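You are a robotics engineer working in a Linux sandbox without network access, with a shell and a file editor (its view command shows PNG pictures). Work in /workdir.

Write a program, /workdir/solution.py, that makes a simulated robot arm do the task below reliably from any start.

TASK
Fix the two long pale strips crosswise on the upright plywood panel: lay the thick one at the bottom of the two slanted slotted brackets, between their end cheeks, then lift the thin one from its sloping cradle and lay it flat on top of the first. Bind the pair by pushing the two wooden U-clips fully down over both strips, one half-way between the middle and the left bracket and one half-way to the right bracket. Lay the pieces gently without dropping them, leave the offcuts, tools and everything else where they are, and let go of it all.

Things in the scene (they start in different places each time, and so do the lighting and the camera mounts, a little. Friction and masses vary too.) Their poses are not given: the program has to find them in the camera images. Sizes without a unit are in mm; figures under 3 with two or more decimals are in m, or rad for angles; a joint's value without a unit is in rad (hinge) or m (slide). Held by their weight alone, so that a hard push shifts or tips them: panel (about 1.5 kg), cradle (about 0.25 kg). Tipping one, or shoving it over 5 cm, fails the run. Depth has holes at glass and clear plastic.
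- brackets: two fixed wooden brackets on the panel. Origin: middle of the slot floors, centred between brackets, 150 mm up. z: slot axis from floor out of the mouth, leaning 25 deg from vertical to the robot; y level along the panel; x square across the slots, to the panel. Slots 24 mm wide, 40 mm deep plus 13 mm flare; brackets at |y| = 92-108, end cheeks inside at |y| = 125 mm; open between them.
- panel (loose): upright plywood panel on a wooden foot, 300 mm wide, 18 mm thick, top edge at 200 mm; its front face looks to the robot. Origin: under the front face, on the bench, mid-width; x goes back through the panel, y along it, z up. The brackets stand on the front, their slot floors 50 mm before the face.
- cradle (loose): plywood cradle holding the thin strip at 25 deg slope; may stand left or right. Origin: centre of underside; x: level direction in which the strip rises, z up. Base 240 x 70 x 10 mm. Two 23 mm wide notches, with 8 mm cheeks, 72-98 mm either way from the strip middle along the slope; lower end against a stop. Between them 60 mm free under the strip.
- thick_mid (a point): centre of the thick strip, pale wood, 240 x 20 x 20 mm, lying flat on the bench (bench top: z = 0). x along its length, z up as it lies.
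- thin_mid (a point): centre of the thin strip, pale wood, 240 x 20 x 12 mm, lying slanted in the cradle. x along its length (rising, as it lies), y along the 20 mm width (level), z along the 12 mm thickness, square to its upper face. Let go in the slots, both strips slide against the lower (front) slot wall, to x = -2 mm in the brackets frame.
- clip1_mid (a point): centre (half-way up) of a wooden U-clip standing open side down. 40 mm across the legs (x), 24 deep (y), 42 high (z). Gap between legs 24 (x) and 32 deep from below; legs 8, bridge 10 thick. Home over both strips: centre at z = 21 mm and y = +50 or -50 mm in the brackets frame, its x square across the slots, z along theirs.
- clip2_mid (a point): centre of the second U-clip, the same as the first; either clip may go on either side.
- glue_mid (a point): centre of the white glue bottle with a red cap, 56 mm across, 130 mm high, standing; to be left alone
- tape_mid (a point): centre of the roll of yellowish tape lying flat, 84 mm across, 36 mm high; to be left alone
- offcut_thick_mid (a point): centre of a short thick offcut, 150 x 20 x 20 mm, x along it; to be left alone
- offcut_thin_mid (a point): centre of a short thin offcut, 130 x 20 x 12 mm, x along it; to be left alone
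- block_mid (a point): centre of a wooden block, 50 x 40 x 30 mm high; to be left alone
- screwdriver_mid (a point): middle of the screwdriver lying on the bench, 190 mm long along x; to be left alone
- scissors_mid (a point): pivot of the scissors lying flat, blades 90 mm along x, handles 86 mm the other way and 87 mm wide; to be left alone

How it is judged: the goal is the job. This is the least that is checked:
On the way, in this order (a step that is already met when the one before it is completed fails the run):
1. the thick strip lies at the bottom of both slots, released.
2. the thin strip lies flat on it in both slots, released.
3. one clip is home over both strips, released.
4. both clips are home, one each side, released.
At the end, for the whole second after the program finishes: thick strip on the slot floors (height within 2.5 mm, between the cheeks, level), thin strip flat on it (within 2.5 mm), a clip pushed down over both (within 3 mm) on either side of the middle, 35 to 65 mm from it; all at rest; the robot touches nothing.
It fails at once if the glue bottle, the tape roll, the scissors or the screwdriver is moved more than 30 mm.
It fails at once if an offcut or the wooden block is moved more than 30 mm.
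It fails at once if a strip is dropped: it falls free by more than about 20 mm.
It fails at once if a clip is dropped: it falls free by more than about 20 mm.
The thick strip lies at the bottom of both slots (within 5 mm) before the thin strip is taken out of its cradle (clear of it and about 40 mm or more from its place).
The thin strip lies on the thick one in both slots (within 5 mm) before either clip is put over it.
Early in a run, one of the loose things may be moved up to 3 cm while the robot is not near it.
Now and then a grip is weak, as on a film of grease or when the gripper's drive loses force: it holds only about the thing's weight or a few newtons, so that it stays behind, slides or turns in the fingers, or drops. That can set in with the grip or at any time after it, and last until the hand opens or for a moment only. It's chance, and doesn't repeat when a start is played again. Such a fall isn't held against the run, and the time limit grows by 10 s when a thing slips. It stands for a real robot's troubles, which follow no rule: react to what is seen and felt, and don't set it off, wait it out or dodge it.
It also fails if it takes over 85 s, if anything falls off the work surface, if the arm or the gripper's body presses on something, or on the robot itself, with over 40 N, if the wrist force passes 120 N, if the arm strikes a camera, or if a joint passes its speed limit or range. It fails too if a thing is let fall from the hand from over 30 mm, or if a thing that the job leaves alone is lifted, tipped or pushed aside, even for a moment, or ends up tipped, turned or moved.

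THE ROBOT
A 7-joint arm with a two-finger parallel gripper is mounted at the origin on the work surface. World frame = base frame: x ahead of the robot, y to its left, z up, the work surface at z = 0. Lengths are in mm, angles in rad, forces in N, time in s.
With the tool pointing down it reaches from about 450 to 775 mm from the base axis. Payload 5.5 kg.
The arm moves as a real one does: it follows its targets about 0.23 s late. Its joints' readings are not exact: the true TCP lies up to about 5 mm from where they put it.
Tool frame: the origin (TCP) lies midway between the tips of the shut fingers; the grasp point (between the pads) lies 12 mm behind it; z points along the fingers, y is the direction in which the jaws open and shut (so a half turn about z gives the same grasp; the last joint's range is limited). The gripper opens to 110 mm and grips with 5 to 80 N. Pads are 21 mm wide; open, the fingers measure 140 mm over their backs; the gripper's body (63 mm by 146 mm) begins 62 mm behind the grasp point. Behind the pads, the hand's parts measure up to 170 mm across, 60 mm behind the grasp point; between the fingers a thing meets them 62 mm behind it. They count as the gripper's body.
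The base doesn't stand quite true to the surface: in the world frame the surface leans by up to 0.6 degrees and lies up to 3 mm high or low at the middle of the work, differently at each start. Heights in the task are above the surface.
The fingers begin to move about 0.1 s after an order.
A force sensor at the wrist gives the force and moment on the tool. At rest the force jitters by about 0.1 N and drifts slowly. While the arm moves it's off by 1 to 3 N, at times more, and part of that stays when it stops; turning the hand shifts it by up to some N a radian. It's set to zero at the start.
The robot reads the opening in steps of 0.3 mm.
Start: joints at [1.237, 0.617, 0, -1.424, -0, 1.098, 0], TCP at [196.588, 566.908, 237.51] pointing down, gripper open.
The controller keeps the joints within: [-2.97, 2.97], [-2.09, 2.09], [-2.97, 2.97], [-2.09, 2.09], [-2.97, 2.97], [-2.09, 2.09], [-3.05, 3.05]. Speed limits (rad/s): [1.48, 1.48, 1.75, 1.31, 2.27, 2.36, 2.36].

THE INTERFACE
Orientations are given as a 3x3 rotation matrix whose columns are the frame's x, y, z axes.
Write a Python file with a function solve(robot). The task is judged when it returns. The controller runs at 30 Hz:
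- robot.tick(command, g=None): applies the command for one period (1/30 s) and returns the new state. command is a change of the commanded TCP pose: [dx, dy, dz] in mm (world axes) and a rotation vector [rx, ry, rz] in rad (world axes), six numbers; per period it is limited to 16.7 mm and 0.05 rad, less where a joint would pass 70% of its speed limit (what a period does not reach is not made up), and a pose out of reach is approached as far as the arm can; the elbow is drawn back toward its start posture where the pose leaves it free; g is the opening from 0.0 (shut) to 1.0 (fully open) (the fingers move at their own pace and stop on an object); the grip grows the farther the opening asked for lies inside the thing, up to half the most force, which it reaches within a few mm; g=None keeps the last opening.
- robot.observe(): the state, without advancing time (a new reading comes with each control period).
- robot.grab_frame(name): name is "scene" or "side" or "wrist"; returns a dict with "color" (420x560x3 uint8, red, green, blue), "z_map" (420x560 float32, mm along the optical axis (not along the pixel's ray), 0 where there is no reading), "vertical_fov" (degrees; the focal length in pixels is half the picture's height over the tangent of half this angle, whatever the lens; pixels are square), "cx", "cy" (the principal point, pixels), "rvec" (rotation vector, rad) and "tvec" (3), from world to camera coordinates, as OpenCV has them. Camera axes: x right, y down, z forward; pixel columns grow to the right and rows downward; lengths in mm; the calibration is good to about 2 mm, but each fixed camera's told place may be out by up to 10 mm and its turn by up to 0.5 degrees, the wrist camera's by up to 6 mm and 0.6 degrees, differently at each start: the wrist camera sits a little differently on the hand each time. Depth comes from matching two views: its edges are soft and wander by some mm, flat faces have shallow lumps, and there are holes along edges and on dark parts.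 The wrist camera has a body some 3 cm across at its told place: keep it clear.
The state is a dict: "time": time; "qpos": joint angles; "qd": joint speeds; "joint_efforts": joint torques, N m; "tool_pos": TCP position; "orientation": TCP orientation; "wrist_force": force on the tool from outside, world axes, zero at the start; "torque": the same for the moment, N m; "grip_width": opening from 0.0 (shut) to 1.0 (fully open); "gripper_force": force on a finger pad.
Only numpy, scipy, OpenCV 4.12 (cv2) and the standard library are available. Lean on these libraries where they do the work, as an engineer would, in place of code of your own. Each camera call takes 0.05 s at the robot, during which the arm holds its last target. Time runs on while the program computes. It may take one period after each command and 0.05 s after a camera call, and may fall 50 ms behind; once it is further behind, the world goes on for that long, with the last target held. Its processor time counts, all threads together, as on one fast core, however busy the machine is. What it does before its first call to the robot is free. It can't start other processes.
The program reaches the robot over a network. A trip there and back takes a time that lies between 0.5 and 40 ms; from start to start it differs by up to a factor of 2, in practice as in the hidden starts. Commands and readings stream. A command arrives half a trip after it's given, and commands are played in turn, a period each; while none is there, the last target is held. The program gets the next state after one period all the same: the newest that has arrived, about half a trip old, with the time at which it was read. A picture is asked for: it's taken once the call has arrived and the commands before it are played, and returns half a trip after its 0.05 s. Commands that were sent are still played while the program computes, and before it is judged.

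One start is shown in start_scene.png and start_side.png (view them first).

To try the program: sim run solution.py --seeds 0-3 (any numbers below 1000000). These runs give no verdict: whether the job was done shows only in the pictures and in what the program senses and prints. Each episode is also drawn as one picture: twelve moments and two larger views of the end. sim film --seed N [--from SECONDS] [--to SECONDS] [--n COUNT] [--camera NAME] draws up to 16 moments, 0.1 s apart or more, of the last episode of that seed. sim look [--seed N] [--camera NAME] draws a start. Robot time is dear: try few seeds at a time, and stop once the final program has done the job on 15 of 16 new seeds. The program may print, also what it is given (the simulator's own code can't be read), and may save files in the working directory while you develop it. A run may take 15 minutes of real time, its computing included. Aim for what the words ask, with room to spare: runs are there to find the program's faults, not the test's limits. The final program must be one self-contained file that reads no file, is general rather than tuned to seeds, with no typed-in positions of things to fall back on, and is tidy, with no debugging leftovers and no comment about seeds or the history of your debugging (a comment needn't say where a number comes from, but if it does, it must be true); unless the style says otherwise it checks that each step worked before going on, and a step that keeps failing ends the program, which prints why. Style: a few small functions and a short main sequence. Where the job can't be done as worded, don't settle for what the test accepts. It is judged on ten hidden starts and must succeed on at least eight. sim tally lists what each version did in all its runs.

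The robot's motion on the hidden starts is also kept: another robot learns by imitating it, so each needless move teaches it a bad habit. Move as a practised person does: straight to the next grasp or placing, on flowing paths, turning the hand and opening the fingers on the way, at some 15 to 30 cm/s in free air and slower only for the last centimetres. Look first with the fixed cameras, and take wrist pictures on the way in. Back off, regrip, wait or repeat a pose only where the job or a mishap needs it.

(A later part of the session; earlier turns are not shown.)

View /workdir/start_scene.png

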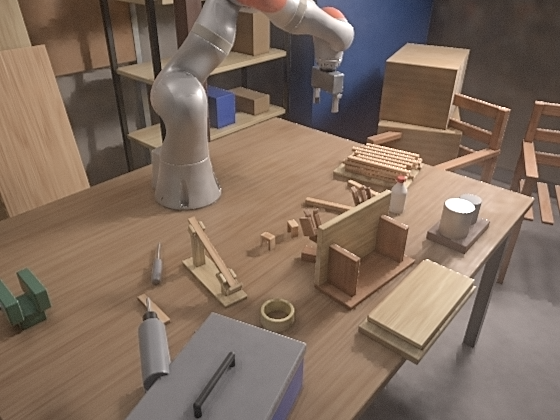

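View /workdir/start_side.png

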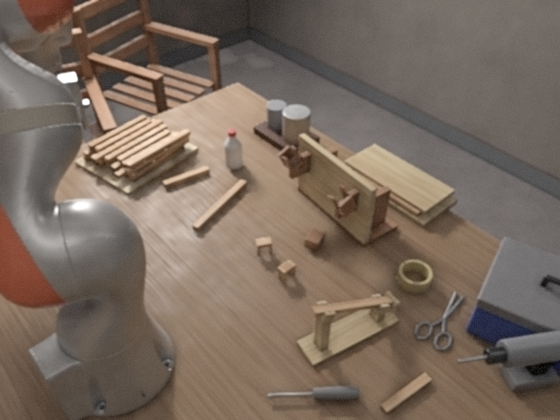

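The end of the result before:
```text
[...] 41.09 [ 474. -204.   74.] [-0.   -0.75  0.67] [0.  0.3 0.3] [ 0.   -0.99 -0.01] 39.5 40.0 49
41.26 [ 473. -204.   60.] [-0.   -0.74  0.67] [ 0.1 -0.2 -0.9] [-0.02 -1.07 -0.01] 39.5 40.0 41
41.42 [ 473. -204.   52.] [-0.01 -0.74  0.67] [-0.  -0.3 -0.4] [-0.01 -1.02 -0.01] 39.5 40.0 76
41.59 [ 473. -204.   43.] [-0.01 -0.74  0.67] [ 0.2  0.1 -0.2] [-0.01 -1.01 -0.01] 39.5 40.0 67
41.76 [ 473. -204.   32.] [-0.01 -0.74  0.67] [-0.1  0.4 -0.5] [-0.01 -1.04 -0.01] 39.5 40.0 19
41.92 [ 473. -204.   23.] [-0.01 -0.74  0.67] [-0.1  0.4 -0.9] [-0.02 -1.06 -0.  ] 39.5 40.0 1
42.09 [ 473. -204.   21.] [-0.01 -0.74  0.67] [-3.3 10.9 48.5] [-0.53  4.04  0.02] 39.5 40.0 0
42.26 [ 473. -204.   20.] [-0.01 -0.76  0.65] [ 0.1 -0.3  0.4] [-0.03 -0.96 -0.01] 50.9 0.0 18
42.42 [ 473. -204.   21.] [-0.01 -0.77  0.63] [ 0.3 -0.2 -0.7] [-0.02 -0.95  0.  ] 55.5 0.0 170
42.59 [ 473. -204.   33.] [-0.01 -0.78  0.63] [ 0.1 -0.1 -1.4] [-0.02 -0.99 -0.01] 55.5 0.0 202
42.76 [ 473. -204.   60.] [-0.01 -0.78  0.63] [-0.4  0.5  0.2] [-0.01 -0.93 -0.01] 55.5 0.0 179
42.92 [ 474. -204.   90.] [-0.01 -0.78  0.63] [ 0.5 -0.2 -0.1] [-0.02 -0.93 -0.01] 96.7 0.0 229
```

```bash
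cd /workdir; python3 dev/tr.py 5 22.7 23.5; python3 dev/pics.py 5 5
```

View /workdir/pics/a.png

View /workdir/pics/part_1_2.png

```text
22.72 [486. -78.   7.] [-0.14  0.99  0.01] [ 0.4 -0.7 -1.1] [-0.05 -0.08 -0.04] 36.0 0.0 0
22.75 [486. -78.   5.] [-0.14  0.99  0.01] [ 0.9 -0.8 -1.2] [-0.05 -0.07 -0.04] 36.0 0.0 0
22.78 [486. -78.   3.] [-0.14  0.99  0.01] [ 0.5 -0.7 -0.7] [-0.02 -0.06 -0.03] 36.0 0.0 0
22.82 [486. -78.   2.] [-0.14  0.99  0.01] [ 0.4 -0.7 -0.8] [-0.03 -0.06 -0.03] 36.0 0.0 0
22.85 [486. -78.   1.] [-0.14  0.99  0.01] [ 0.5 -0.8 -0.6] [-0.04 -0.08 -0.05] 36.0 0.0 0
22.88 [486. -78.  -0.] [-0.14  0.99  0.01] [ 0.5 -0.8 -0.7] [-0.04 -0.07 -0.04] 36.0 0.0 0
22.92 [486. -78.  -1.] [-0.14  0.99  0.01] [ 0.4 -0.8 -0.3] [-0.03 -0.07 -0.03] 36.0 0.0 0
22.95 [486. -78.  -1.] [-0.14  0.99  0.01] [ 0.5 -0.8 -0.3] [-0.04 -0.08 -0.04] 36.0 0.0 0
22.98 [486. -78.  -1.] [-0.14  0.99  0.01] [ 0.5 -0.8 -0.2] [-0.03 -0.08 -0.05] 36.0 0.0 0
23.02 [486. -78.  -1.] [-0.14  0.99  0.01] [ 0.7 -0.8 -0.3] [-0.03 -0.07 -0.04] 36.0 0.0 0
23.05 [486. -78.  -2.] [-0.14  0.99  0.01] [-1.1 -0.7  6.7] [ 0.1   0.01 -0.05] 36.0 3.4 0
23.08 [486. -78.  -2.] [-0.14  0.99  0.01] [ 6.9 -0.6  3.5] [-0.85 -0.13 -0.04] 34.4 1.2 0
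23.12 [486. -78.  -2.] [-0.14  0.99  0.01] [ 2.2 -0.3  2.8] [-0.51 -0.05 -0.03] 27.1 1.2 0
23.15 [486. -78.  -2.] [-0.14  0.99  0.01] [ 3.8 -0.6  4.6] [-0.67 -0.1  -0.01] 19.8 27.3 0
23.18 [486. -78.  -2.] [-0.14  0.99  0.01] [ 2.4 -0.3  6.2] [-0.55  0.   -0.03] 19.8 40.7 18
23.22 [486. -78.  -2.] [-0.14  0.99  0.01] [ 2.2 -0.2  7.2] [-0.5   0.   -0.03] 19.8 40.9 53
23.25 [487. -78.  -2.] [-0.14  0.99  0.01] [ 2.2 -0.3  7.4] [-0.49  0.   -0.04] 19.8 40.9 86
23.28 [486. -78.  -2.] [-0.14  0.99  0.01] [ 3.1 -0.4  2.5] [-0.6  -0.06 -0.05] 19.8 40.1 115
23.32 [486. -78.  -1.] [-0.14  0.99  0.01] [ 0.3 -0.7 -1.7] [-0.05 -0.08 -0.01] 19.8 40.0 140
23.35 [486. -78.  -1.] [-0.14  0.99  0.01] [ 0.3 -0.9 -1.7] [-0.03 -0.07 -0.03] 19.8 40.0 158
23.38 [486. -78.   0.] [-0.14  0.99  0.01] [ 0.5 -1.1 -1.7] [-0.03 -0.09 -0.04] 19.8 40.0 169
23.42 [486. -78.   2.] [-0.14  0.99  0.01] [ 0.8 -0.8 -2.1] [-0.05 -0.07 -0.03] 19.8 40.0 193
23.45 [486. -78.   4.] [-0.14  0.99  0.01] [ 0.8 -0.9 -2.2] [-0.04 -0.07 -0.04] 19.8 40.0 228
23.48 [486. -78.   7.] [-0.14  0.99  0.01] [ 0.5 -0.5 -1.8] [-0.04 -0.07 -0.04] 19.8 40.0 251
```

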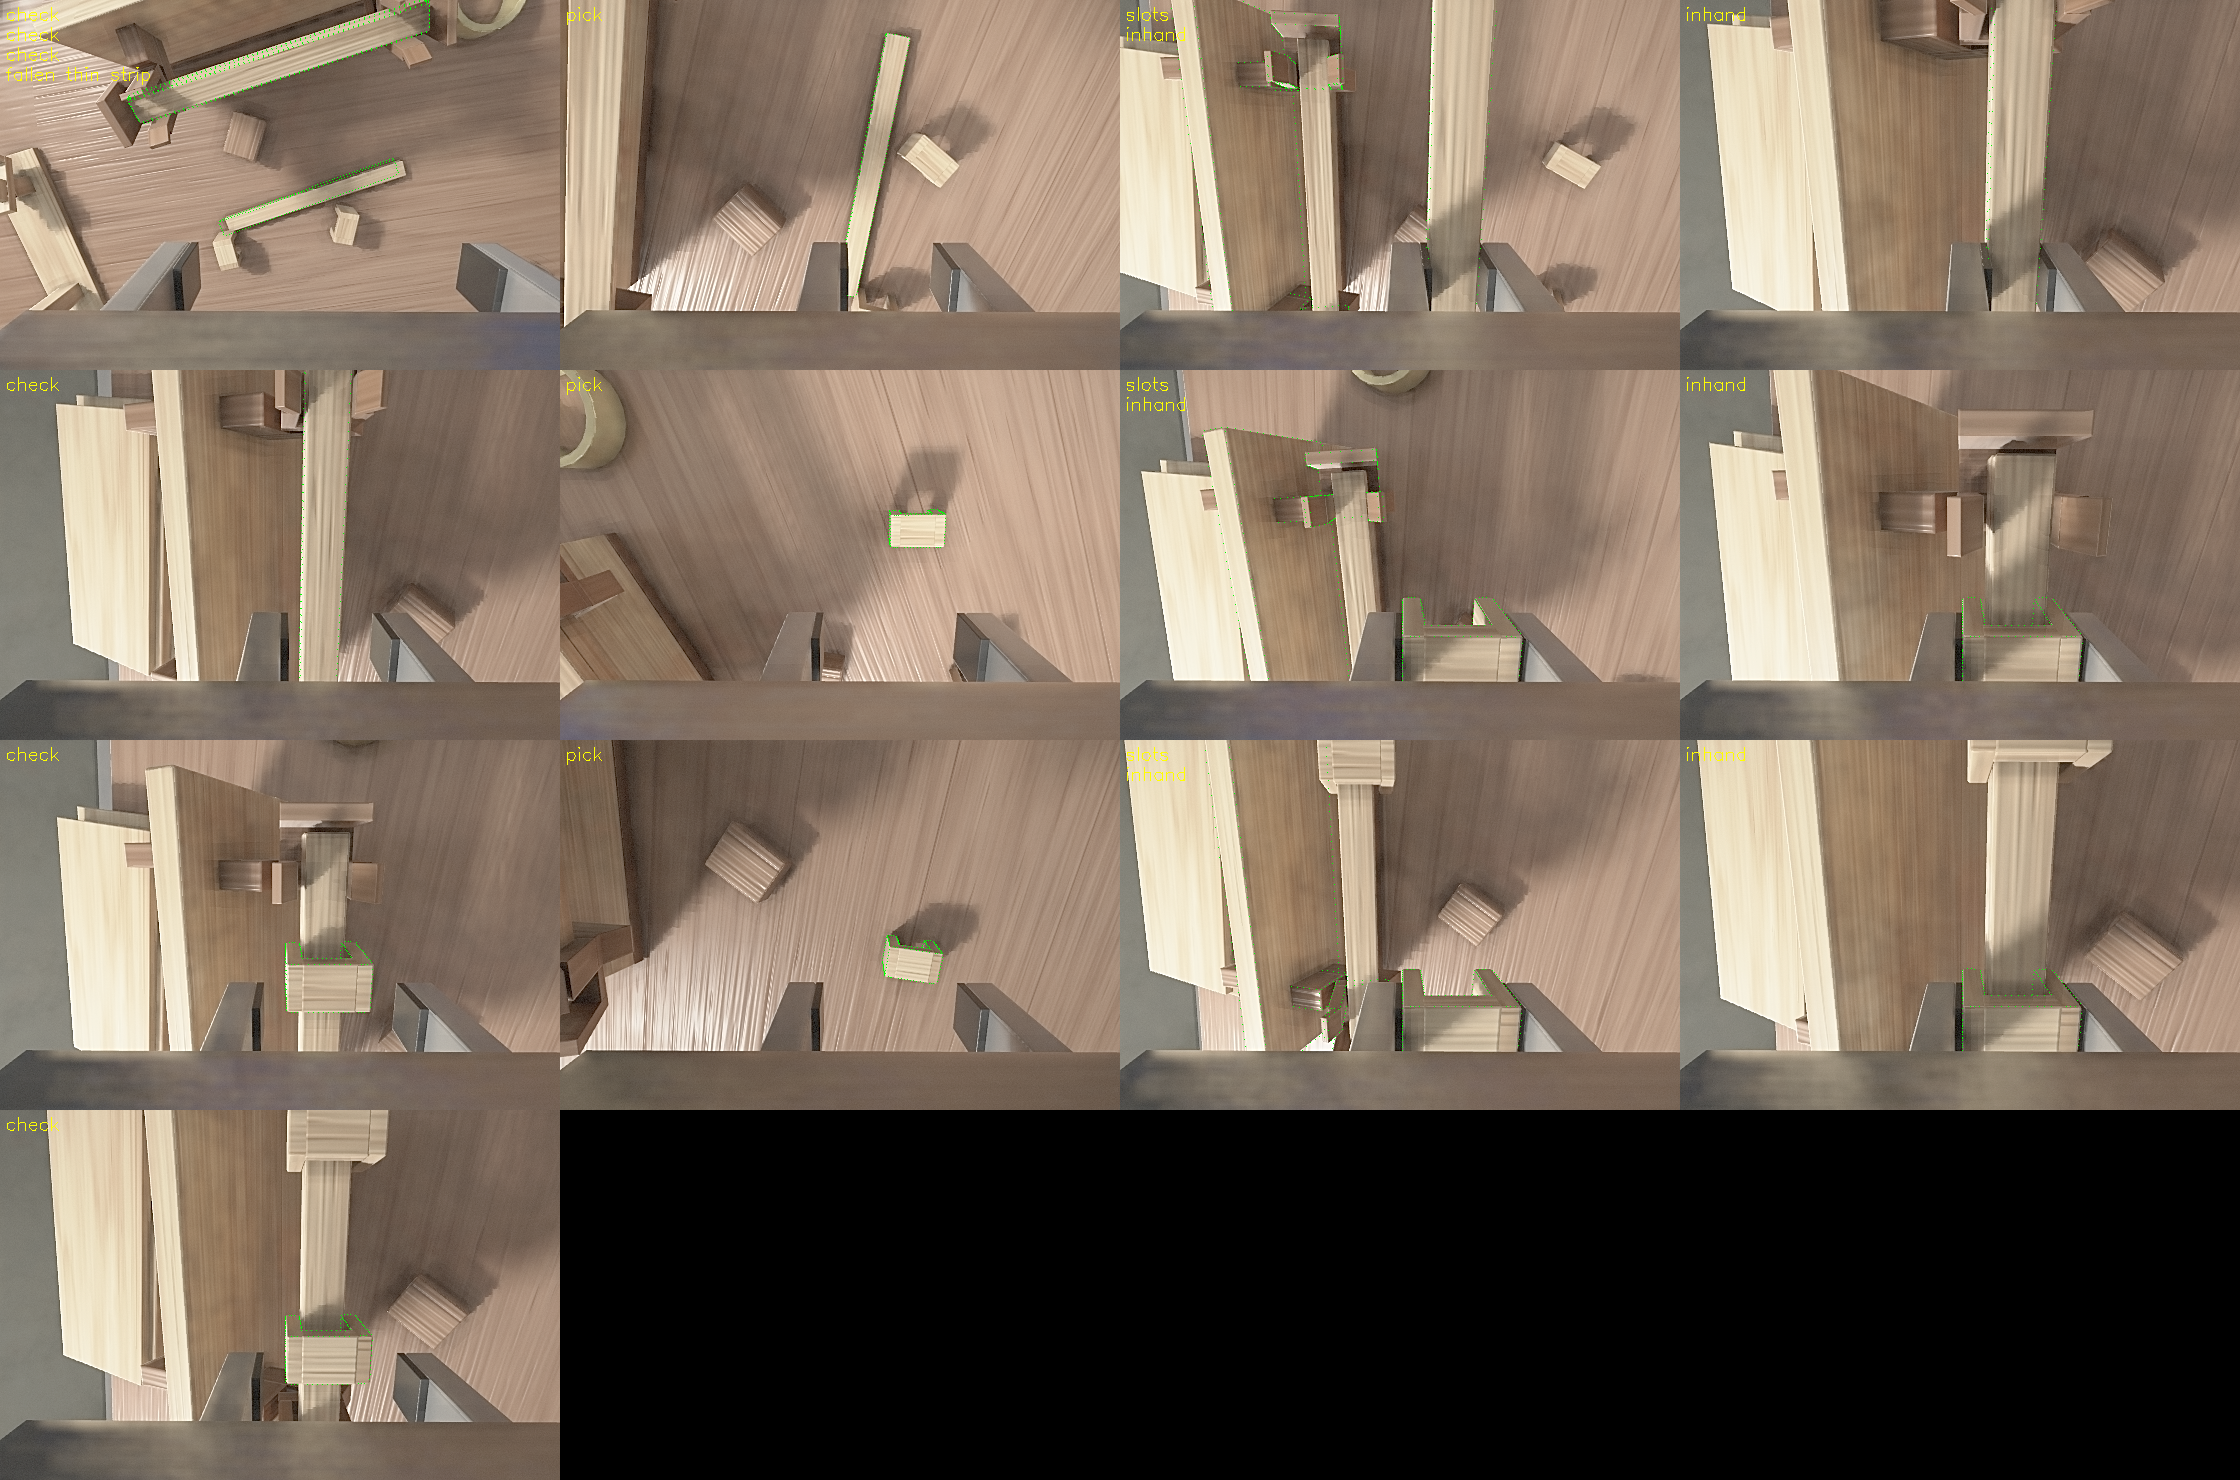

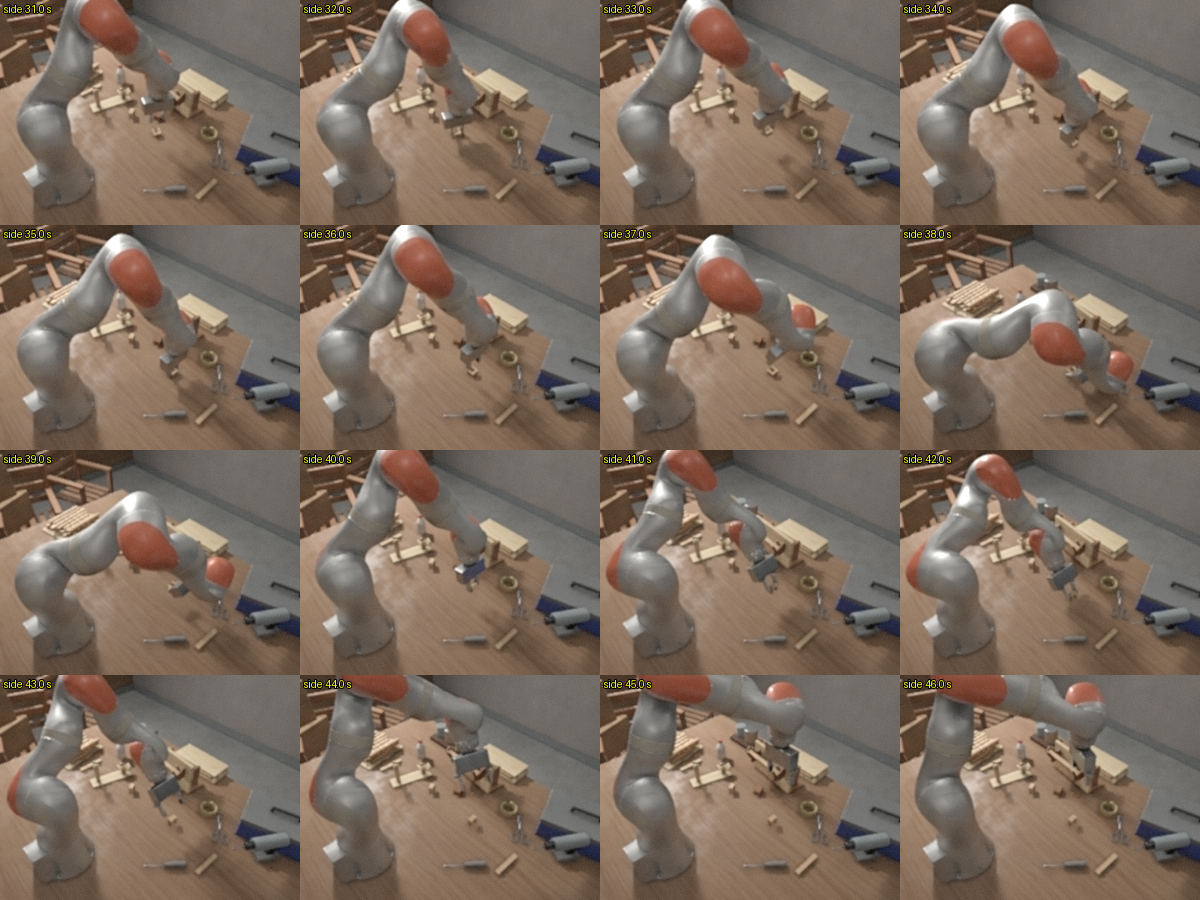

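```bash
cd /workdir; python3 - <<'E'
s=open('solution.py').read()
def rep(a,b):
    global s
    assert a in s,a
    s=s.replace(a,b)
rep("240, 20, 20, 6,","240, 20, 20, 4.5,");rep("240, 20, 12, 4,","240, 20, 12, 2.5,")
rep("42, 40, 24, 2)","42, 40, 24, 0)");rep("42, 24, 40, 2)","42, 24, 40, 0)");rep("24, 40, 42, 2)","24, 40, 42, 0)")
rep("JOINT_SPEEDS = 0.55 * np","JOINT_SPEEDS = np");rep("max(abs(rates) / JOINT_SPEEDS))","max(abs(rates) / JOINT_SPEEDS) / 0.55)")
rep("joints[3] < 0.2\n","joints[3] < 0.2\n        self.at_limit |= max(abs(self.state[\"qd\"]) / JOINT_SPEEDS) > 0.66\n")
rep("-60:61:5, -60:61:5","-65:66:5, -65:66:5")
rep('''    height, turn, lengthwise = (170, 21, (1, 0, 0)) if is_strip(piece) else (130, 90 if piece.home else 15, None)
    arm.opening = piece.width + 16
    over = raised(grasp_on(arm, piece, guess), height, guess[:3, 2] + UP)
    arm.move(over @ pose((-20 * (shape is THICK.shape), 0, 0)), lead=0.1)
    T = locate(arm.look(), shape, guess, turn, RESTING, lengthwise)
''','''    # Look from where the fingers do not hide a clip, and where a strip's end is in the picture.
    height, shift = (170, -15) if is_strip(piece) else (130, 20)
    arm.opening = piece.width + 16
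    arm.move(raised(grasp_on(arm, piece, guess), height, guess[:3, 2] + UP) @ pose((shift, 0, 0)), lead=0.1)
    if is_strip(piece):
        T = locate(arm.look(), shape, guess, 21, RESTING, lengthwise=(1, 0, 0))
    else:
        T = locate(arm.look(), shape, guess, 15 if piece in TIPPED_CLIPS else 90, RESTING)
''')
rep('''    free = arm.state["wrist_force"]
    arm.stroke(grasp, 90, stop=lambda: norm(arm.state["wrist_force"] - free) > 8)
    if not arm.wait(0.6, lambda: norm(arm.off_goal()) < 1.2 or norm(arm.state["wrist_force"] - free) > 8) \\
            or norm(arm.off_goal()) > 1.2:
        arm.halt()
        raise Mishap("the fingers cannot get down around it")
    arm.grip(piece)
''','''    reach_down(arm, grasp)
    arm.grip(piece)
''')
rep('''def pick(''','''def reach_down(arm, grasp):
    free = arm.state["wrist_force"]

    def blocked():
        return norm(arm.state["wrist_force"] - free) > 8

    if not arm.stroke(grasp, 90, stop=blocked):
        arm.wait(0.6, lambda: blocked() or norm(arm.off_goal()) < 1.2)
    if norm(arm.off_goal()) > 2:
        arm.halt()
        raise Mishap("the fingers cannot get down around it")


def pick(''')
rep('''    touched = arm.stroke(raised(seat, 1.5 if overrun else 0.7, up), 50, stop=bears)
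    if overrun and not touched:
        touched = arm.stroke(raised(seat, -overrun, up), 3, stop=bears)
    if not touched:
        arm.wait(0.5, lambda: bears() or norm(arm.off_goal()) < 0.4)
    arm.halt()
''','''    try:
        touched = arm.stroke(raised(seat, 0.7 + overrun / 2, up), 50, stop=bears)
        if overrun and not touched:
            touched = arm.stroke(raised(seat, -overrun, up), 3, stop=bears)
        if not touched:
            arm.wait(0.5, lambda: bears() or norm(arm.off_goal()) < 0.4)
    finally:
        arm.halt()
''')
rep("else 2.5)","else 2)");rep("overrun=2.5, push=6","overrun=4, push=6")
rep('''    arm.opening, start = 110, np.arctan2(arm.tool[1, 3], arm.tool[0, 3]).clip(-0.5, 0.5)
    arm.move(raised(arm.goal, max(240 - arm.goal[2, 3], 20)), lead=0.5)
''','''    start = np.arctan2(arm.tool[1, 3], arm.tool[0, 3]).clip(-0.5, 0.5)
    if arm.goal[2, 3] < 230:
        arm.move(arm.goal @ pose((0, 0, -50)), lead=0.2)
        arm.move(raised(arm.goal, max(240 - arm.goal[2, 3], 20)), lead=0.5)
    arm.opening = 110
''')
rep("raised(short_side, 170 + 0)","raised(short_side, 170)")
open('solution.py','w').write(s)
E
cd dev; cat > a.py <<'E'
from load import *
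for k in range(8):
    V,L=views(k);V=[v for t,v in V if t=='slots']
    if not V: continue
    g=survey_of(L)[0];true=find_slots(V[0],g);v=View([l[1] for l in L if l[0]=='frame'][0])
    W,a=fit(PANEL,v.bench@g,v,(30,30,3,.003,.003,.1),((6,15),(6,10),(5,6),(5,4),(5,4)))
    print(change(g,true)[[0,1,5]].round(2),change(W,true)[[0,1,5]].round(2))
E
python3 a.py | grep -v survey; cd ..; sh dev/go.sh 8-15 | grep -v -E "gripped|drawn|inhand [01]|printed"; python3 dev/grips.py 8 9 10 11 12 13 14 15; python3 dev/sp.py 8 9 10 11 12 13 14 15
```

```text
[32.35 11.22 -0.05] [ 2.001e+01  5.540e+00 -2.000e-02]
[ 6.66  3.43 -0.03] [ 1.22 -4.01 -0.02]
[-6.92 -9.63  0.05] [-15.18 -17.33  -0.  ]
[7.06 1.98 0.02] [-2.14 -6.01 -0.01]
[2.327e+01 9.140e+00 2.000e-02] [ 1.108e+01 -3.400e-01 -1.000e-02]
[ 28.1  -22.5   -0.04] [ 19.83 -25.26  -0.03]
[ 5.05 -0.32 -0.01] [-1.34 -9.7  -0.03]
[ 1.394e+01 -7.630e+00  1.000e-02] [ 6.100e+00 -1.423e+01 -1.000e-02]
seed 8: ran (38.21 s, 0.32 s of it while the program computed)
  peaks (forces smoothed over 0.04 s; joint_speed as a share of its limit): {'wrist_N': 19.8, 'joint_speed': 0.56}
    survey [([626.0, 34.0], 0.46), ([440.0, -300.0], 0.64), ([470.0, 285.0], 0.38), ([445.0, -100.0], 0.64), ([460.0, 75.0], 0.64)]
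      4.7 pick 0.83 0.96 25.0 [18.5, 9.5, -1.1, -0.7, 0.7, -3.5] [-1.6, -0.6, 0.0, -0.4, 0.1, 0.0]
      9.3 slots 0.46 0.93 87.0 [8.7, 4.4, -2.6, -0.2, 0.1, -2.1] [3.5, -1.0, -0.8, -0.0, 0.0, 0.4]
     11.8 lowered [0.0, 0.1, -0.9]
     12.6 check 0.98 [-0.4, -0.0, 0.5, -0.0, -0.4, 0.3]
     14.9 pick 0.64 0.98 153.0 [17.5, -3.4, -1.3, -0.4, 0.3, -6.1] [2.0, 0.7, 0.4, 0.2, 0.0, 0.9]
     18.7 slots 0.6 0.9 263.0 [-0.2, 1.9, -2.6, 0.4, 0.1, 0.2] [4.3, -2.3, -0.9, 0.1, -0.1, 0.2]
     20.9 lowered [0.0, -0.0, -0.9]
     21.7 check 1.0 [-0.1, 0.0, 0.3, -0.2, -0.1, -0.0]
     22.9 pick 0.92 0.99 99.0 [1.1, 11.6, -1.5, 0.5, -0.6, 15.6] [1.1, 1.6, -0.1, 0.6, -0.6, 0.6]
     25.9 slots 0.31 0.93 122.0 [0.4, 0.3, -1.5, 0.2, 0.0, 0.1] [0.0, 1.1, 0.1, -0.1, -0.1, 0.1]
     28.5 lowered [-0.1, 0.2, 0.1]
     29.3 check 0.98 [-1.3, -0.2, 0.6, -0.7, -0.1, -0.3]
     30.3 pick 0.91 0.92 99.0 [3.6, 7.6, -1.7, 0.4, 0.3, 17.3] [-1.5, 2.6, 0.1, 0.2, 0.1, 2.3]
     33.1 slots 0.37 0.92 111.0 [-0.2, -0.0, -2.4, -0.2, 0.0, -0.0] [-0.7, 5.7, -0.2, -0.5, -0.2, -2.5]
     35.6 lowered [0.0, 0.1, -0.1]
     36.4 check 1.0 [-1.6, -0.1, 0.5, -0.4, -0.1, -0.0]
    ID 368962
seed 9: ran (37.32 s, 0.31 s of it while the program computed)
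  peaks (forces smoothed over 0.04 s; joint_speed as a share of its limit): {'wrist_N': 15.92, 'joint_speed': 0.62}
    survey [([646.0, -16.0], 0.48), ([430.0, -280.0], 0.61), ([465.0, 320.0], 0.41), ([455.0, -35.0], 0.61), ([455.0, 75.0], 0.54)]
      4.6 pick 0.84 0.98 42.0 [7.6, -16.4, -1.5, -1.1, 1.1, 1.6] [2.4, -1.4, -0.0, -0.8, 0.3, 1.6]
      8.2 slots 0.54 0.94 259.0 [-2.4, 7.1, -3.8, 0.3, 0.8, -1.9] [1.2, 2.3, 0.6, 0.2, 0.3, 0.6]
     10.7 lowered [-0.0, -0.1, -0.9]
     11.5 check 1.0 [-0.8, 0.0, 0.4, -0.3, 1.5, -0.1]
     13.8 pick 0.71 0.94 149.0 [14.6, -16.4, -4.1, -0.5, 0.5, 0.9] [-1.2, 2.4, 0.6, 0.2, 0.0, 0.9]
     18.1 slots 0.51 0.89 239.0 [-0.1, -0.2, -4.4, -0.1, -0.2, -0.1] [3.7, 0.1, 0.1, -0.2, -0.6, -0.1]
     20.4 lowered [0.0, 0.0, -1.0]
     21.1 check 1.0 [0.3, 0.0, 0.6, -0.1, 1.2, 0.0]
     22.0 pick 0.88 0.99 99.0 [14.9, -13.1, -2.9, -0.2, 0.5, -5.4] [-0.3, 1.9, 0.2, -0.2, -0.0, -5.4]
     24.9 slots 0.4 0.94 177.0 [0.5, -0.5, -3.4, 0.0, 0.2, 0.1] [4.2, -0.3, 0.9, -0.1, -0.3, 0.1]
     27.4 lowered [-0.0, 0.2, -0.4]
     28.1 check 0.99 [-1.5, -0.7, 0.6, -1.5, 0.0, -0.3]
     29.4 pick 0.93 0.92 99.0 [13.9, -12.1, -3.3, -0.2, 0.3, 13.5] [-1.2, 2.8, 0.1, -0.2, 0.0, -1.5]
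     32.3 slots 0.34 0.94 120.0 [0.0, 1.0, -3.8, -0.1, -0.1, 0.0] [3.9, 1.2, 0.9, -0.2, -0.5, 0.0]
     34.7 lowered [0.0, 0.2, -0.1]
     35.5 check 1.0 [-1.8, 0.0, 0.7, -0.1, 0.4, 0.3]
    ID 363942
seed 10: ran (34.81 s, 0.28 s of it while the program computed)
  peaks (forces smoothed over 0.04 s; joint_speed as a share of its limit): {'wrist_N': 4.78, 'joint_speed': 0.48}
    survey [([642.0, -21.0], 0.37), ([465.0, 280.0], 0.58), ([450.0, -260.0], 0.71), ([460.0, 65.0], 0.63), ([460.0, -85.0], 0.52)]
      2.2 pick 0.85 0.98 31.0 [1.7, -8.3, 1.8, -0.8, 0.7, 0.8] [-8.4, 1.7, -0.0, -0.8, 0.1, 0.8]
      6.3 slots 0.57 0.95 357.0 [18.3, -8.1, -1.0, 0.6, 0.5, 2.3] [2.5, -1.7, -0.9, 0.0, 0.2, -0.2]
      8.8 lowered [-0.0, -0.1, -0.9]
      9.6 check 1.0 [-0.3, 2.4, 0.6, 0.0, 1.0, -0.2]
     11.2 pick 0.49 0.9 76.0 [13.7, -15.6, -0.0, -1.0, -0.0, -1.8] [-1.4, -0.7, -0.2, -0.9, -0.1, -1.8]
     14.8 slots 0.36 0.92 172.0 [0.3, 0.3, -1.6, -0.1, -0.4, 0.1] [-0.6, 1.7, -1.3, -0.7, -0.7, 2.6]
     16.9 lowered [-0.0, -0.1, -0.8]
     17.7 check 0.98 [0.1, 1.0, 0.7, 0.0, -0.3, -0.2]
     18.8 pick 0.88 0.97 99.0 [11.3, -13.0, 0.6, 0.9, -0.1, 10.8] [1.2, 2.1, 0.0, 0.5, -0.2, -4.2]
     21.6 slots 0.34 0.97 151.0 [-0.6, -0.3, -2.2, 0.1, -0.1, -0.1] [3.6, 6.1, -1.5, -0.5, -0.4, -0.1]
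     24.6 lowered [-0.0, -0.0, 1.8]
     25.4 check 1.0 [-1.3, -0.4, 0.8, 0.2, 0.2, -0.2]
     26.4 pick 0.86 0.98 99.0 [-0.2, 2.9, -0.1, 0.8, 0.4, 10.1] [-0.4, -2.0, -0.3, 0.4, -0.1, 10.1]
     29.3 slots 0.32 0.93 139.0 [0.4, 0.0, -1.1, 0.1, 0.6, 0.1] [-0.6, 1.3, -0.6, -0.4, 0.1, 2.6]
     32.2 lowered [-0.0, -0.0, 1.8]
     33.0 check 1.0 [-1.2, -0.1, 0.6, 0.1, -0.0, -1.0]
    ID 365141
seed 11: ran (35.58 s, 0.2 s of it while the program computed)
  peaks (forces smoothed over 0.04 s; joint_speed as a share of its limit): {'wrist_N': 17.15, 'joint_speed': 0.55}
    survey [([622.0, -11.0], 0.46), ([440.0, 295.0], 0.63), ([485.0, -280.0], 0.56), ([450.0, -80.0], 0.57), ([460.0, 90.0], 0.56)]
      2.1 pick 0.85 0.95 36.0 [15.1, -18.7, -4.0, -1.3, -0.2, -3.2] [15.1, 1.2, -0.1, -0.8, -0.0, 0.3]
      6.5 slots 0.53 0.93 341.0 [2.3, -3.7, -2.8, 0.1, 0.0, 0.1] [3.0, 1.6, -1.0, 0.0, 0.3, 0.1]
      9.0 lowered [-0.0, -0.1, -0.9]
      9.8 check 0.99 [-0.5, -0.2, 0.2, -0.1, 1.6, -0.2]
     12.2 pick 0.85 0.94 242.0 [-0.9, -3.9, -1.2, -1.1, 0.1, -0.2] [-1.0, -0.3, 0.1, -0.3, -0.0, -0.2]
     16.1 slots 0.39 0.93 30.0 [0.0, -1.4, -3.2, -0.6, -0.5, -0.2] [6.0, 7.8, -1.3, -0.3, -0.1, -0.2]
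     18.2 lowered [0.0, 0.0, -0.9]
     19.0 check 1.0 [-0.2, 0.2, 0.5, -0.2, 0.1, 0.2]
     19.9 pick 0.88 1.0 99.0 [9.6, -0.8, -4.4, -1.4, -0.5, -6.7] [-0.3, -1.0, -0.4, -1.0, 0.1, 8.3]
     22.8 slots 0.32 0.92 161.0 [-0.5, 0.1, -1.7, -0.3, 0.3, -0.0] [5.7, -0.9, 0.1, 0.1, 0.7, -0.0]
     25.4 lowered [-0.1, -0.2, 0.8]
     26.2 check 0.99 [-1.5, -0.8, 0.2, -0.5, 0.5, -0.0]
     27.4 pick 0.87 0.97 99.0 [8.3, 2.1, -3.6, -0.7, -0.8, -12.4] [-1.6, -3.1, -0.3, -0.3, -0.2, 2.6]
     30.3 slots 0.28 0.98 56.0 [1.5, 0.1, -2.4, 0.3, -0.1, 0.1] [12.6, 54.1, -0.5, 0.6, 0.3, 0.1]
     32.9 lowered [0.0, -0.2, 0.9]
     33.7 check 1.0 [-1.7, -0.9, 0.3, -1.1, 0.4, 0.1]
    ID 345674
seed 12: ran (35.36 s, 0.36 s of it while the program computed)
  peaks (forces smoothed over 0.04 s; joint_speed as a share of its limit): {'wrist_N': 17.43, 'joint_speed': 0.59}
    survey [([616.0, 53.0], 0.36), ([445.0, 280.0], 0.55), ([475.0, -270.0], 0.66), ([465.0, 70.0], 0.7), ([470.0, -40.0], 0.58)]
      2.1 pick 0.9 0.99 39.0 [14.2, -5.3, -1.9, -1.4, -0.4, -3.7] [-5.7, -0.4, -0.1, -0.8, -0.0, -0.2]
      6.3 slots 0.59 0.95 366.0 [35.2, 1.6, 0.4, 0.2, -0.6, -3.2] [1.1, 1.8, -0.1, 0.1, -0.2, -0.7]
      9.0 lowered [-0.0, -0.1, -0.9]
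      9.8 check 1.0 [-0.6, 0.0, 0.4, -0.2, 1.9, 0.1]
     12.0 pick 0.76 0.96 118.0 [8.0, -9.7, 1.7, -0.4, -0.1, -1.5] [-2.2, -1.1, 0.5, 0.4, -0.2, 2.0]
     16.3 slots 0.4 0.94 51.0 [-0.1, -1.5, 1.0, -0.4, 0.5, -0.3] [1.4, -2.6, 0.6, -0.0, 1.0, -0.3]
     18.5 lowered [0.0, 0.1, -0.8]
     19.2 check 1.0 [-1.0, -0.0, 0.3, -0.1, 0.3, 0.1]
     20.1 pick 0.9 1.0 99.0 [13.6, -12.8, -1.2, -1.5, -0.8, 1.1] [-1.1, -3.1, 0.1, -0.9, -0.2, 1.1]
     23.0 slots 0.38 0.94 163.0 [-0.8, -0.2, 1.3, -0.3, -0.4, -0.2] [5.9, -1.5, 0.5, 0.2, 0.3, 2.3]
     25.4 lowered [-0.1, -0.1, -0.3]
     26.2 check 0.99 [-2.0, -1.0, 0.1, 0.7, 0.4, -0.1]
     27.4 pick 0.9 1.0 99.0 [7.3, -15.0, -0.0, -0.8, -0.1, -0.6] [-2.5, -0.3, 0.1, -0.1, 0.3, -0.6]
     30.2 slots 0.31 0.95 34.0 [1.6, 0.1, 0.7, 0.0, 0.1, 0.2] [13.1, 58.7, -0.2, 0.5, 0.7, 2.7]
     32.7 lowered [0.0, -0.1, -0.1]
     33.5 check 1.0 [-1.6, -0.8, 0.2, -0.2, -0.1, -0.3]
    ID 335452
seed 13: ran (37.95 s, 0.31 s of it while the program computed)
  peaks (forces smoothed over 0.04 s; joint_speed as a share of its limit): {'wrist_N': 15.1, 'joint_speed': 0.56}
    survey [([646.0, 13.0], 0.34), ([465.0, -310.0], 0.62), ([445.0, 285.0], 0.4), ([460.0, -95.0], 0.78), ([455.0, 65.0], 0.45)]
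      4.8 pick 0.78 0.98 25.0 [-5.0, 2.7, -1.7, -0.8, 0.7, 1.7] [-10.0, 2.7, -0.1, -0.5, 0.0, 1.7]
      9.2 slots 0.41 0.94 76.0 [14.5, 4.1, -2.1, 0.2, 0.2, -0.9] [4.3, -0.8, -0.6, 0.1, 0.2, 1.6]
     11.7 lowered [0.0, 0.1, -0.8]
     12.5 check 1.0 [-0.6, 0.0, 0.8, -0.1, 0.2, 0.0]
     14.3 pick 0.65 0.95 121.0 [15.9, -4.9, -0.0, -0.7, 0.2, 0.1] [0.5, -0.7, 0.1, -0.2, -0.1, 0.1]
     18.8 slots 0.58 0.88 291.0 [-0.4, 1.6, -2.4, 0.3, 0.3, 0.1] [3.4, -2.3, -0.7, -0.1, -0.2, 0.1]
     21.0 lowered [-0.0, -0.1, -0.8]
     21.8 check 0.98 [0.8, 0.0, 0.6, -0.2, 1.4, 0.0]
     22.8 pick 0.87 1.0 99.0 [23.2, -21.2, -1.5, -0.2, 0.6, -12.5] [-2.0, -1.2, 0.1, -0.6, 0.1, -12.5]
     25.8 slots 0.36 0.93 128.0 [0.3, 0.1, -2.4, 0.1, -0.1, 0.0] [4.1, 1.1, -0.6, -0.4, -0.5, 0.0]
     28.2 lowered [-0.0, 0.2, -0.4]
     29.0 check 0.99 [-1.2, -0.3, 0.6, 0.3, 0.5, -0.6]
     30.1 pick 0.91 1.0 99.0 [9.7, 4.5, -0.9, 0.2, 0.5, -1.9] [-0.4, -0.4, -0.1, -0.1, 0.1, -1.9]
     33.0 slots 0.34 0.95 170.0 [0.0, -0.0, -3.1, -0.0, -0.2, -0.1] [4.0, 6.1, -0.9, -0.5, -0.6, -0.1]
     35.4 lowered [0.1, 0.2, -0.6]
     36.1 check 0.99 [-1.7, -0.4, 0.6, -0.5, 0.5, -0.5]
    ID 355633
seed 14: ran (35.08 s, 0.24 s of it while the program computed)
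  peaks (forces smoothed over 0.04 s; joint_speed as a share of its limit): {'wrist_N': 4.8, 'joint_speed': 0.6}
    survey [([611.0, 46.0], 0.41), ([470.0, 305.0], 0.55), ([480.0, -290.0], 0.68), ([475.0, 55.0], 0.69), ([455.0, -85.0], 0.52)]
      2.1 pick 0.89 0.97 44.0 [6.4, -1.7, -2.4, -1.2, -0.5, -2.6] [-3.5, -1.8, -0.2, -0.6, -0.2, 0.9]
      5.8 slots 0.45 0.92 126.0 [13.4, 0.4, -0.8, -0.2, -0.5, -2.3] [4.6, -0.4, -0.6, 0.1, -0.0, 0.2]
      8.4 lowered [0.0, 0.1, -0.8]
      9.1 check 1.0 [-0.7, 0.0, 0.6, -0.1, 0.1, 0.1]
     10.8 pick 0.76 0.95 231.0 [1.4, -6.5, 1.3, -0.9, -0.2, -3.5] [1.6, -3.0, 0.3, 0.0, -0.0, 0.0]
     14.8 slots 0.36 0.93 30.0 [0.3, 0.3, -0.9, 0.1, 0.1, 0.1] [1.6, -0.5, -0.6, 0.4, 0.6, 0.1]
     17.0 lowered [0.0, 0.1, -0.8]
     17.8 check 1.0 [-1.2, 0.0, 0.7, -0.2, -0.1, -0.2]
     18.8 pick 0.86 0.99 99.0 [-11.4, 1.3, -2.1, -0.9, -0.9, -1.6] [-1.2, 1.2, -0.1, -0.4, -0.4, -1.6]
     21.6 slots 0.35 0.91 158.0 [-0.9, -0.1, -0.6, -0.3, -0.1, -0.4] [0.5, -1.0, -0.5, 0.1, 0.4, -2.9]
     24.6 lowered [0.0, 0.0, 1.8]
     25.4 check 1.0 [-1.8, -1.1, 0.4, -0.4, 0.2, -0.2]
     26.7 pick 0.96 0.98 99.0 [5.3, -5.3, -1.1, -0.8, -0.2, -19.1] [0.5, -0.5, -0.1, -0.2, 0.3, -4.1]
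     29.6 slots 0.31 0.95 67.0 [1.4, -0.2, -1.4, 0.0, -0.2, 0.4] [12.6, 63.8, -1.3, 0.4, 0.3, 0.4]
     32.5 lowered [0.0, 0.0, 1.8]
     33.3 check 1.0 [-1.8, -1.2, 0.6, -0.6, 0.2, 0.3]
    ID 367265
seed 15: ran (47.03 s, 1.63 s of it while the program computed)
  peaks (forces smoothed over 0.04 s; joint_speed as a share of its limit): {'wrist_N': 17.07, 'joint_speed': 0.55}
    survey [([637.0, 39.0], 0.38), ([465.0, -265.0], 0.6), ([460.0, 285.0], 0.46), ([450.0, 90.0], 0.78), ([350.0, 540.0], 0.38)]
      4.5 pick 0.9 0.95 20.0 [-5.3, -11.5, -7.3, -0.3, 0.1, -3.3] [-0.4, -1.5, -0.0, -0.4, -0.2, 0.2]
      8.6 slots 0.43 0.94 112.0 [0.8, -31.9, -4.0, 0.1, 0.1, 0.1] [1.3, -1.2, 1.3, -0.2, 0.3, 0.1]
     11.2 lowered [0.0, 0.1, -0.8]
     12.0 check 0.98 [-0.8, 0.0, 0.1, 0.0, -0.2, -0.1]
     14.0 pick 0.71 0.94 155.0 [10.9, -13.5, -2.5, 0.1, 0.0, -2.2] [0.8, 1.3, 1.2, 0.2, -0.0, 1.3]
     18.1 slots 0.55 0.91 251.0 [0.6, 2.3, -4.5, 1.0, -0.3, 0.3] [1.1, -0.5, 0.9, 0.2, -0.1, 0.3]
     20.3 lowered [-0.0, 0.1, -1.1]
     21.0 check 1.0 [-1.0, -0.0, -0.2, -0.5, 0.0, 0.1]
     22.0 pick 0.9 0.98 99.0 [0.6, -11.6, -4.8, 0.7, -0.1, -2.8] [0.7, -1.3, 0.3, 0.1, 0.1, -2.8]
     25.1 slots 0.28 0.95 170.0 [0.3, -0.2, -3.3, 0.2, 0.3, 0.0] [10.8, 56.9, 2.5, -0.7, 0.5, 0.0]
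     27.4 lowered [-0.0, 0.1, -0.7]
     28.2 check 0.99 [-2.2, -0.1, 0.3, -1.5, -0.4, 0.4]
     31.9 pick 0.47 0.65 99.0 [-24.1, 30.5, -0.9, -0.2, -0.4, 21.7] [0.9, 0.5, 1.3, -0.1, -0.2, -8.3]
    clip: it is not where it was last seen
    31.8667 [353. 512. 145.]
     33.9 check 0.0 [0.0, 0.0, -0.0, -0.0, 0.0, -0.0]
     33.9 check 0.0 [-0.0, 0.0, 10.0, -0.0, 0.0, -0.0]
     33.9 check 0.0 [0.0, 0.0, 20.0, -0.0, 0.0, -0.0]
     33.9 fallen clip 0.27 [355.0, 530.0, 21.0, -0.0, -0.0, -90.0]
     33.9 fallen clip on its face 0.3 [455.0, 420.0, 12.0, 0.0, 0.0, 120.0]
     33.9 fallen clip on a leg 0.14 [395.0, 280.0, 20.0, 0.0, 0.0, 90.0]
     33.9 fallen clip upside down 0.43 [370.0, 310.0, 21.0, 0.0, 0.0, -60.0]
     35.5 check 0.49 [-2.4, 0.6, -9.3, -1.5, -0.1, -0.1]
     35.5 check 0.49 [-2.4, -0.1, -9.4, 0.4, -0.1, 0.9]
     35.5 check 0.5 [-2.4, -0.4, -9.3, 1.2, -0.1, -0.1]
     35.5 fallen clip 0.88 [475.0, -85.0, 21.0, 0.0, 0.0, -75.0]
     35.5 fallen clip on its face 0.12 [605.0, -30.0, 12.0, -0.0, -0.0, -120.0]
     35.5 fallen clip on a leg 0.75 [475.0, -85.0, 20.0, 0.0, 0.0, 15.0]
     35.5 fallen clip upside down 0.31 [575.0, 235.0, 21.0, 0.0, 0.0, 135.0]
     37.6 pick 0.89 0.94 99.0 [0.6, 2.7, -5.9, 1.1, 0.5, 1.4] [0.5, 2.9, 0.1, 0.6, 0.6, -3.6]
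        clip 0.0 235 222
     37.6 pick 0.6 0.44 99.0 [-7.2, 9.6, -5.7, 0.6, 0.0, 17.6] [-2.2, 4.8, 0.3, 0.1, 0.1, 2.6]
     37.6 pick 0.87 0.94 99.0 [0.6, 2.7, -5.9, 1.1, 0.5, 1.4] [0.5, 2.9, 0.1, 0.6, 0.6, -3.6]
        clip 3.1 235 222
     37.6 pick 0.58 0.44 99.0 [-7.4, 10.0, -5.7, 0.6, -0.1, 17.4] [-2.4, 5.2, 0.4, 0.1, -0.1, 4.9]
     37.6 pick 0.09 0.28 99.0 [65.4, 64.6, 0.7, 0.9, 0.2, -16.6] [0.4, 9.7, 6.3, 0.4, 0.4, -26.6]
     37.6 pick 0.14 0.17 99.0 [65.2, 66.7, 0.6, 0.5, 0.2, -26.1] [0.1, 11.8, 6.2, 0.0, 0.3, -31.1]
     37.6 pick 0.12 0.27 99.0 [63.9, 66.0, 0.5, 0.8, 0.1, -20.6] [-1.1, 11.1, 6.1, 0.3, 0.2, -23.1]
     37.6 pick 0.04 0.31 99.0 [24.5, 28.8, -14.8, 0.4, 0.2, 5.9] [-5.5, 8.9, -8.9, -0.1, -0.0, 20.9]
     37.6 pick 0.42 0.56 99.0 [2.5, -5.6, -4.1, 0.9, 0.1, 7.3] [2.5, -5.4, 2.0, 0.4, 0.1, 4.8]
     37.6 pick 0.72 0.79 99.0 [0.3, 2.4, -4.1, 0.8, -0.5, 4.1] [0.3, 2.6, 2.0, 0.3, -0.5, 1.6]
        clip on a leg 1.6 165 294
     37.6 pick 0.41 0.55 99.0 [3.5, 12.2, -3.8, 0.4, -0.0, 10.1] [-1.5, 7.4, 2.2, -0.1, 0.0, -4.9]
     37.6 pick 0.71 0.84 99.0 [-0.1, 2.1, -4.1, 0.5, -0.1, 1.3] [-0.1, 2.3, 2.0, 0.0, -0.1, 1.3]
        clip on a leg 4.7 176 279
     37.6 pick 0.27 0.77 99.0 [0.6, 2.6, -6.2, 1.1, 0.4, 1.4] [0.6, 2.8, -0.2, 0.6, 0.3, 3.9]
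        clip upside down 0.0 138 186
     37.6 pick 0.15 0.31 99.0 [4.6, -17.8, -5.5, 0.6, -0.1, -5.6] [4.6, -7.7, 0.6, 0.0, -0.3, 6.9]
     37.6 pick 0.16 0.84 99.0 [0.4, 2.9, -6.3, 1.5, 0.6, 1.7] [0.4, -1.9, -0.3, 1.0, 0.6, -0.8]
        clip upside down 3.1 142 174
     37.6 pick 0.15 0.42 99.0 [-1.0, -21.8, -6.5, 0.4, 0.5, 0.6] [4.0, -6.6, -0.3, -0.0, 0.4, 8.1]
     38.9 pick 0.94 0.99 99.0 [0.1, 0.1, -5.9, 0.3, 0.0, -0.7] [0.1, 0.3, 0.1, -0.2, -0.0, -0.7]
     42.0 slots 0.34 0.95 136.0 [0.2, 0.6, -4.1, -0.4, -0.3, -0.1] [0.7, -2.3, 1.2, -1.2, -0.1, -0.1]
     44.4 lowered [0.1, 0.1, -0.6]
     45.2 check 0.99 [-2.1, 0.6, 0.3, 0.6, 0.3, -0.4]
    ID 362171
8 run
8 6.21:w36.0,F0.0,z5 6.38:w20.8,F1.2,z5 6.41:w19.8,F40.0,z4 16.31:w36.0,F0.0,z97 16.48:w20.8,F0.3,z97 16.51:w19.5,F40.0,z97 24.27:w56.0,F0.0,z12 24.48:w39.5,F40.0,z12 31.62:w56.0,F0.0,z12 31.82:w39.5,F40.0,z11 
   peaks [(28.5, 18), (35.6, 16)]
9 6.08:w36.0,F0.0,z5 6.25:w20.8,F0.7,z4 6.28:w19.8,F40.0,z4 15.25:w36.0,F0.0,z94 15.45:w19.5,F40.0,z94 23.42:w56.0,F0.0,z11 23.58:w40.9,F0.4,z10 23.62:w39.8,F40.0,z10 30.75:w56.0,F0.0,z10 30.92:w40.9,F0.4,z10 30.95:w39.5,F40.0,z10 
   peaks [(20.3, 11), (27.4, 14), (34.7, 14)]
10 3.67:w36.0,F0.0,z8 3.83:w19.8,F31.9,z7 12.68:w36.0,F0.0,z98 12.85:w19.8,F28.4,z98 12.88:w19.5,F40.0,z98 20.08:w56.0,F0.0,z14 20.25:w39.8,F26.4,z14 20.28:w39.5,F40.0,z14 21.65:w39.8,F25.9,z230 27.75:w56.0,F0.0,z14 27.92:w39.8,F24.5,z13 27.95:w39.5,F40.0,z13 31.52:w39.8,F30.0,z160 
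   peaks [(3.8, 7)]
11 3.53:w36.0,F0.0,z2 3.73:w19.8,F40.0,z2 13.71:w36.0,F0.0,z97 13.88:w20.8,F0.5,z97 13.91:w19.5,F40.0,z97 21.22:w56.0,F0.0,z9 21.42:w39.8,F39.9,z9 28.77:w56.0,F0.0,z10 28.93:w40.9,F0.3,z10 28.97:w39.8,F39.9,z10 
   peaks [(25.4, 14), (32.9, 16)]
12 3.62:w36.0,F0.0,z4 3.78:w19.8,F33.4,z4 13.46:w36.0,F0.0,z100 13.62:w19.8,F27.7,z100 13.66:w19.5,F40.0,z100 21.46:w56.0,F0.0,z13 21.62:w39.8,F25.8,z12 21.66:w39.8,F40.0,z12 28.70:w56.0,F0.0,z14 28.87:w39.8,F24.2,z13 28.90:w39.5,F40.0,z13 
   peaks [(3.8, 10), (9.0, 9), (25.4, 14), (32.7, 16)]
13 6.29:w36.0,F0.0,z5 6.46:w20.8,F1.3,z4 6.49:w19.8,F40.0,z4 15.76:w36.0,F0.0,z98 15.96:w19.5,F40.0,z98 17.06:w19.8,F16.8,z227 17.26:w19.5,F40.0,z240 24.18:w56.0,F0.0,z12 24.35:w40.9,F0.4,z12 24.38:w39.8,F40.0,z12 31.40:w56.0,F0.0,z13 31.60:w39.5,F40.0,z12 
   peaks [(28.2, 13), (35.4, 13)]
14 3.55:w36.0,F0.0,z4 3.72:w19.8,F31.9,z3 12.27:w36.0,F0.0,z100 12.43:w19.8,F27.1,z99 12.47:w19.5,F40.0,z99 20.12:w56.0,F0.0,z12 20.28:w39.8,F26.3,z11 20.32:w39.8,F40.0,z11 20.52:w39.8,F23.8,z13 28.02:w56.0,F0.0,z13 28.19:w39.8,F24.0,z12 28.23:w39.5,F40.0,z12 28.39:w39.8,F30.0,z13 
   peaks [(3.7, 8)]
15 6.03:w36.0,F0.0,z-1 6.23:w19.8,F40.0,z-2 15.50:w36.0,F0.0,z96 15.70:w19.5,F40.0,z95 23.40:w56.0,F0.0,z9 23.60:w39.5,F40.0,z8 40.25:w56.0,F0.0,z8 40.42:w40.9,F0.2,z7 40.45:w39.8,F39.8,z7 
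   peaks [(20.3, 14), (27.4, 16), (44.4, 15)]
9 8.0 [0.37 0.16 0.   0.25 0.08 0.26 0.62] [-0.25  0.35 -0.12 -1.83  0.3   0.76  0.53]
12 11.5 [0.21 0.31 0.03 0.59 0.16 0.43 0.48] [-0.42  0.67  0.12 -1.31  0.1   1.29  0.45]
14 10.5 [0.31 0.34 0.11 0.6  0.07 0.41 0.15] [ 0.    0.64 -0.29 -1.39 -0.06  1.21 -0.83]
```

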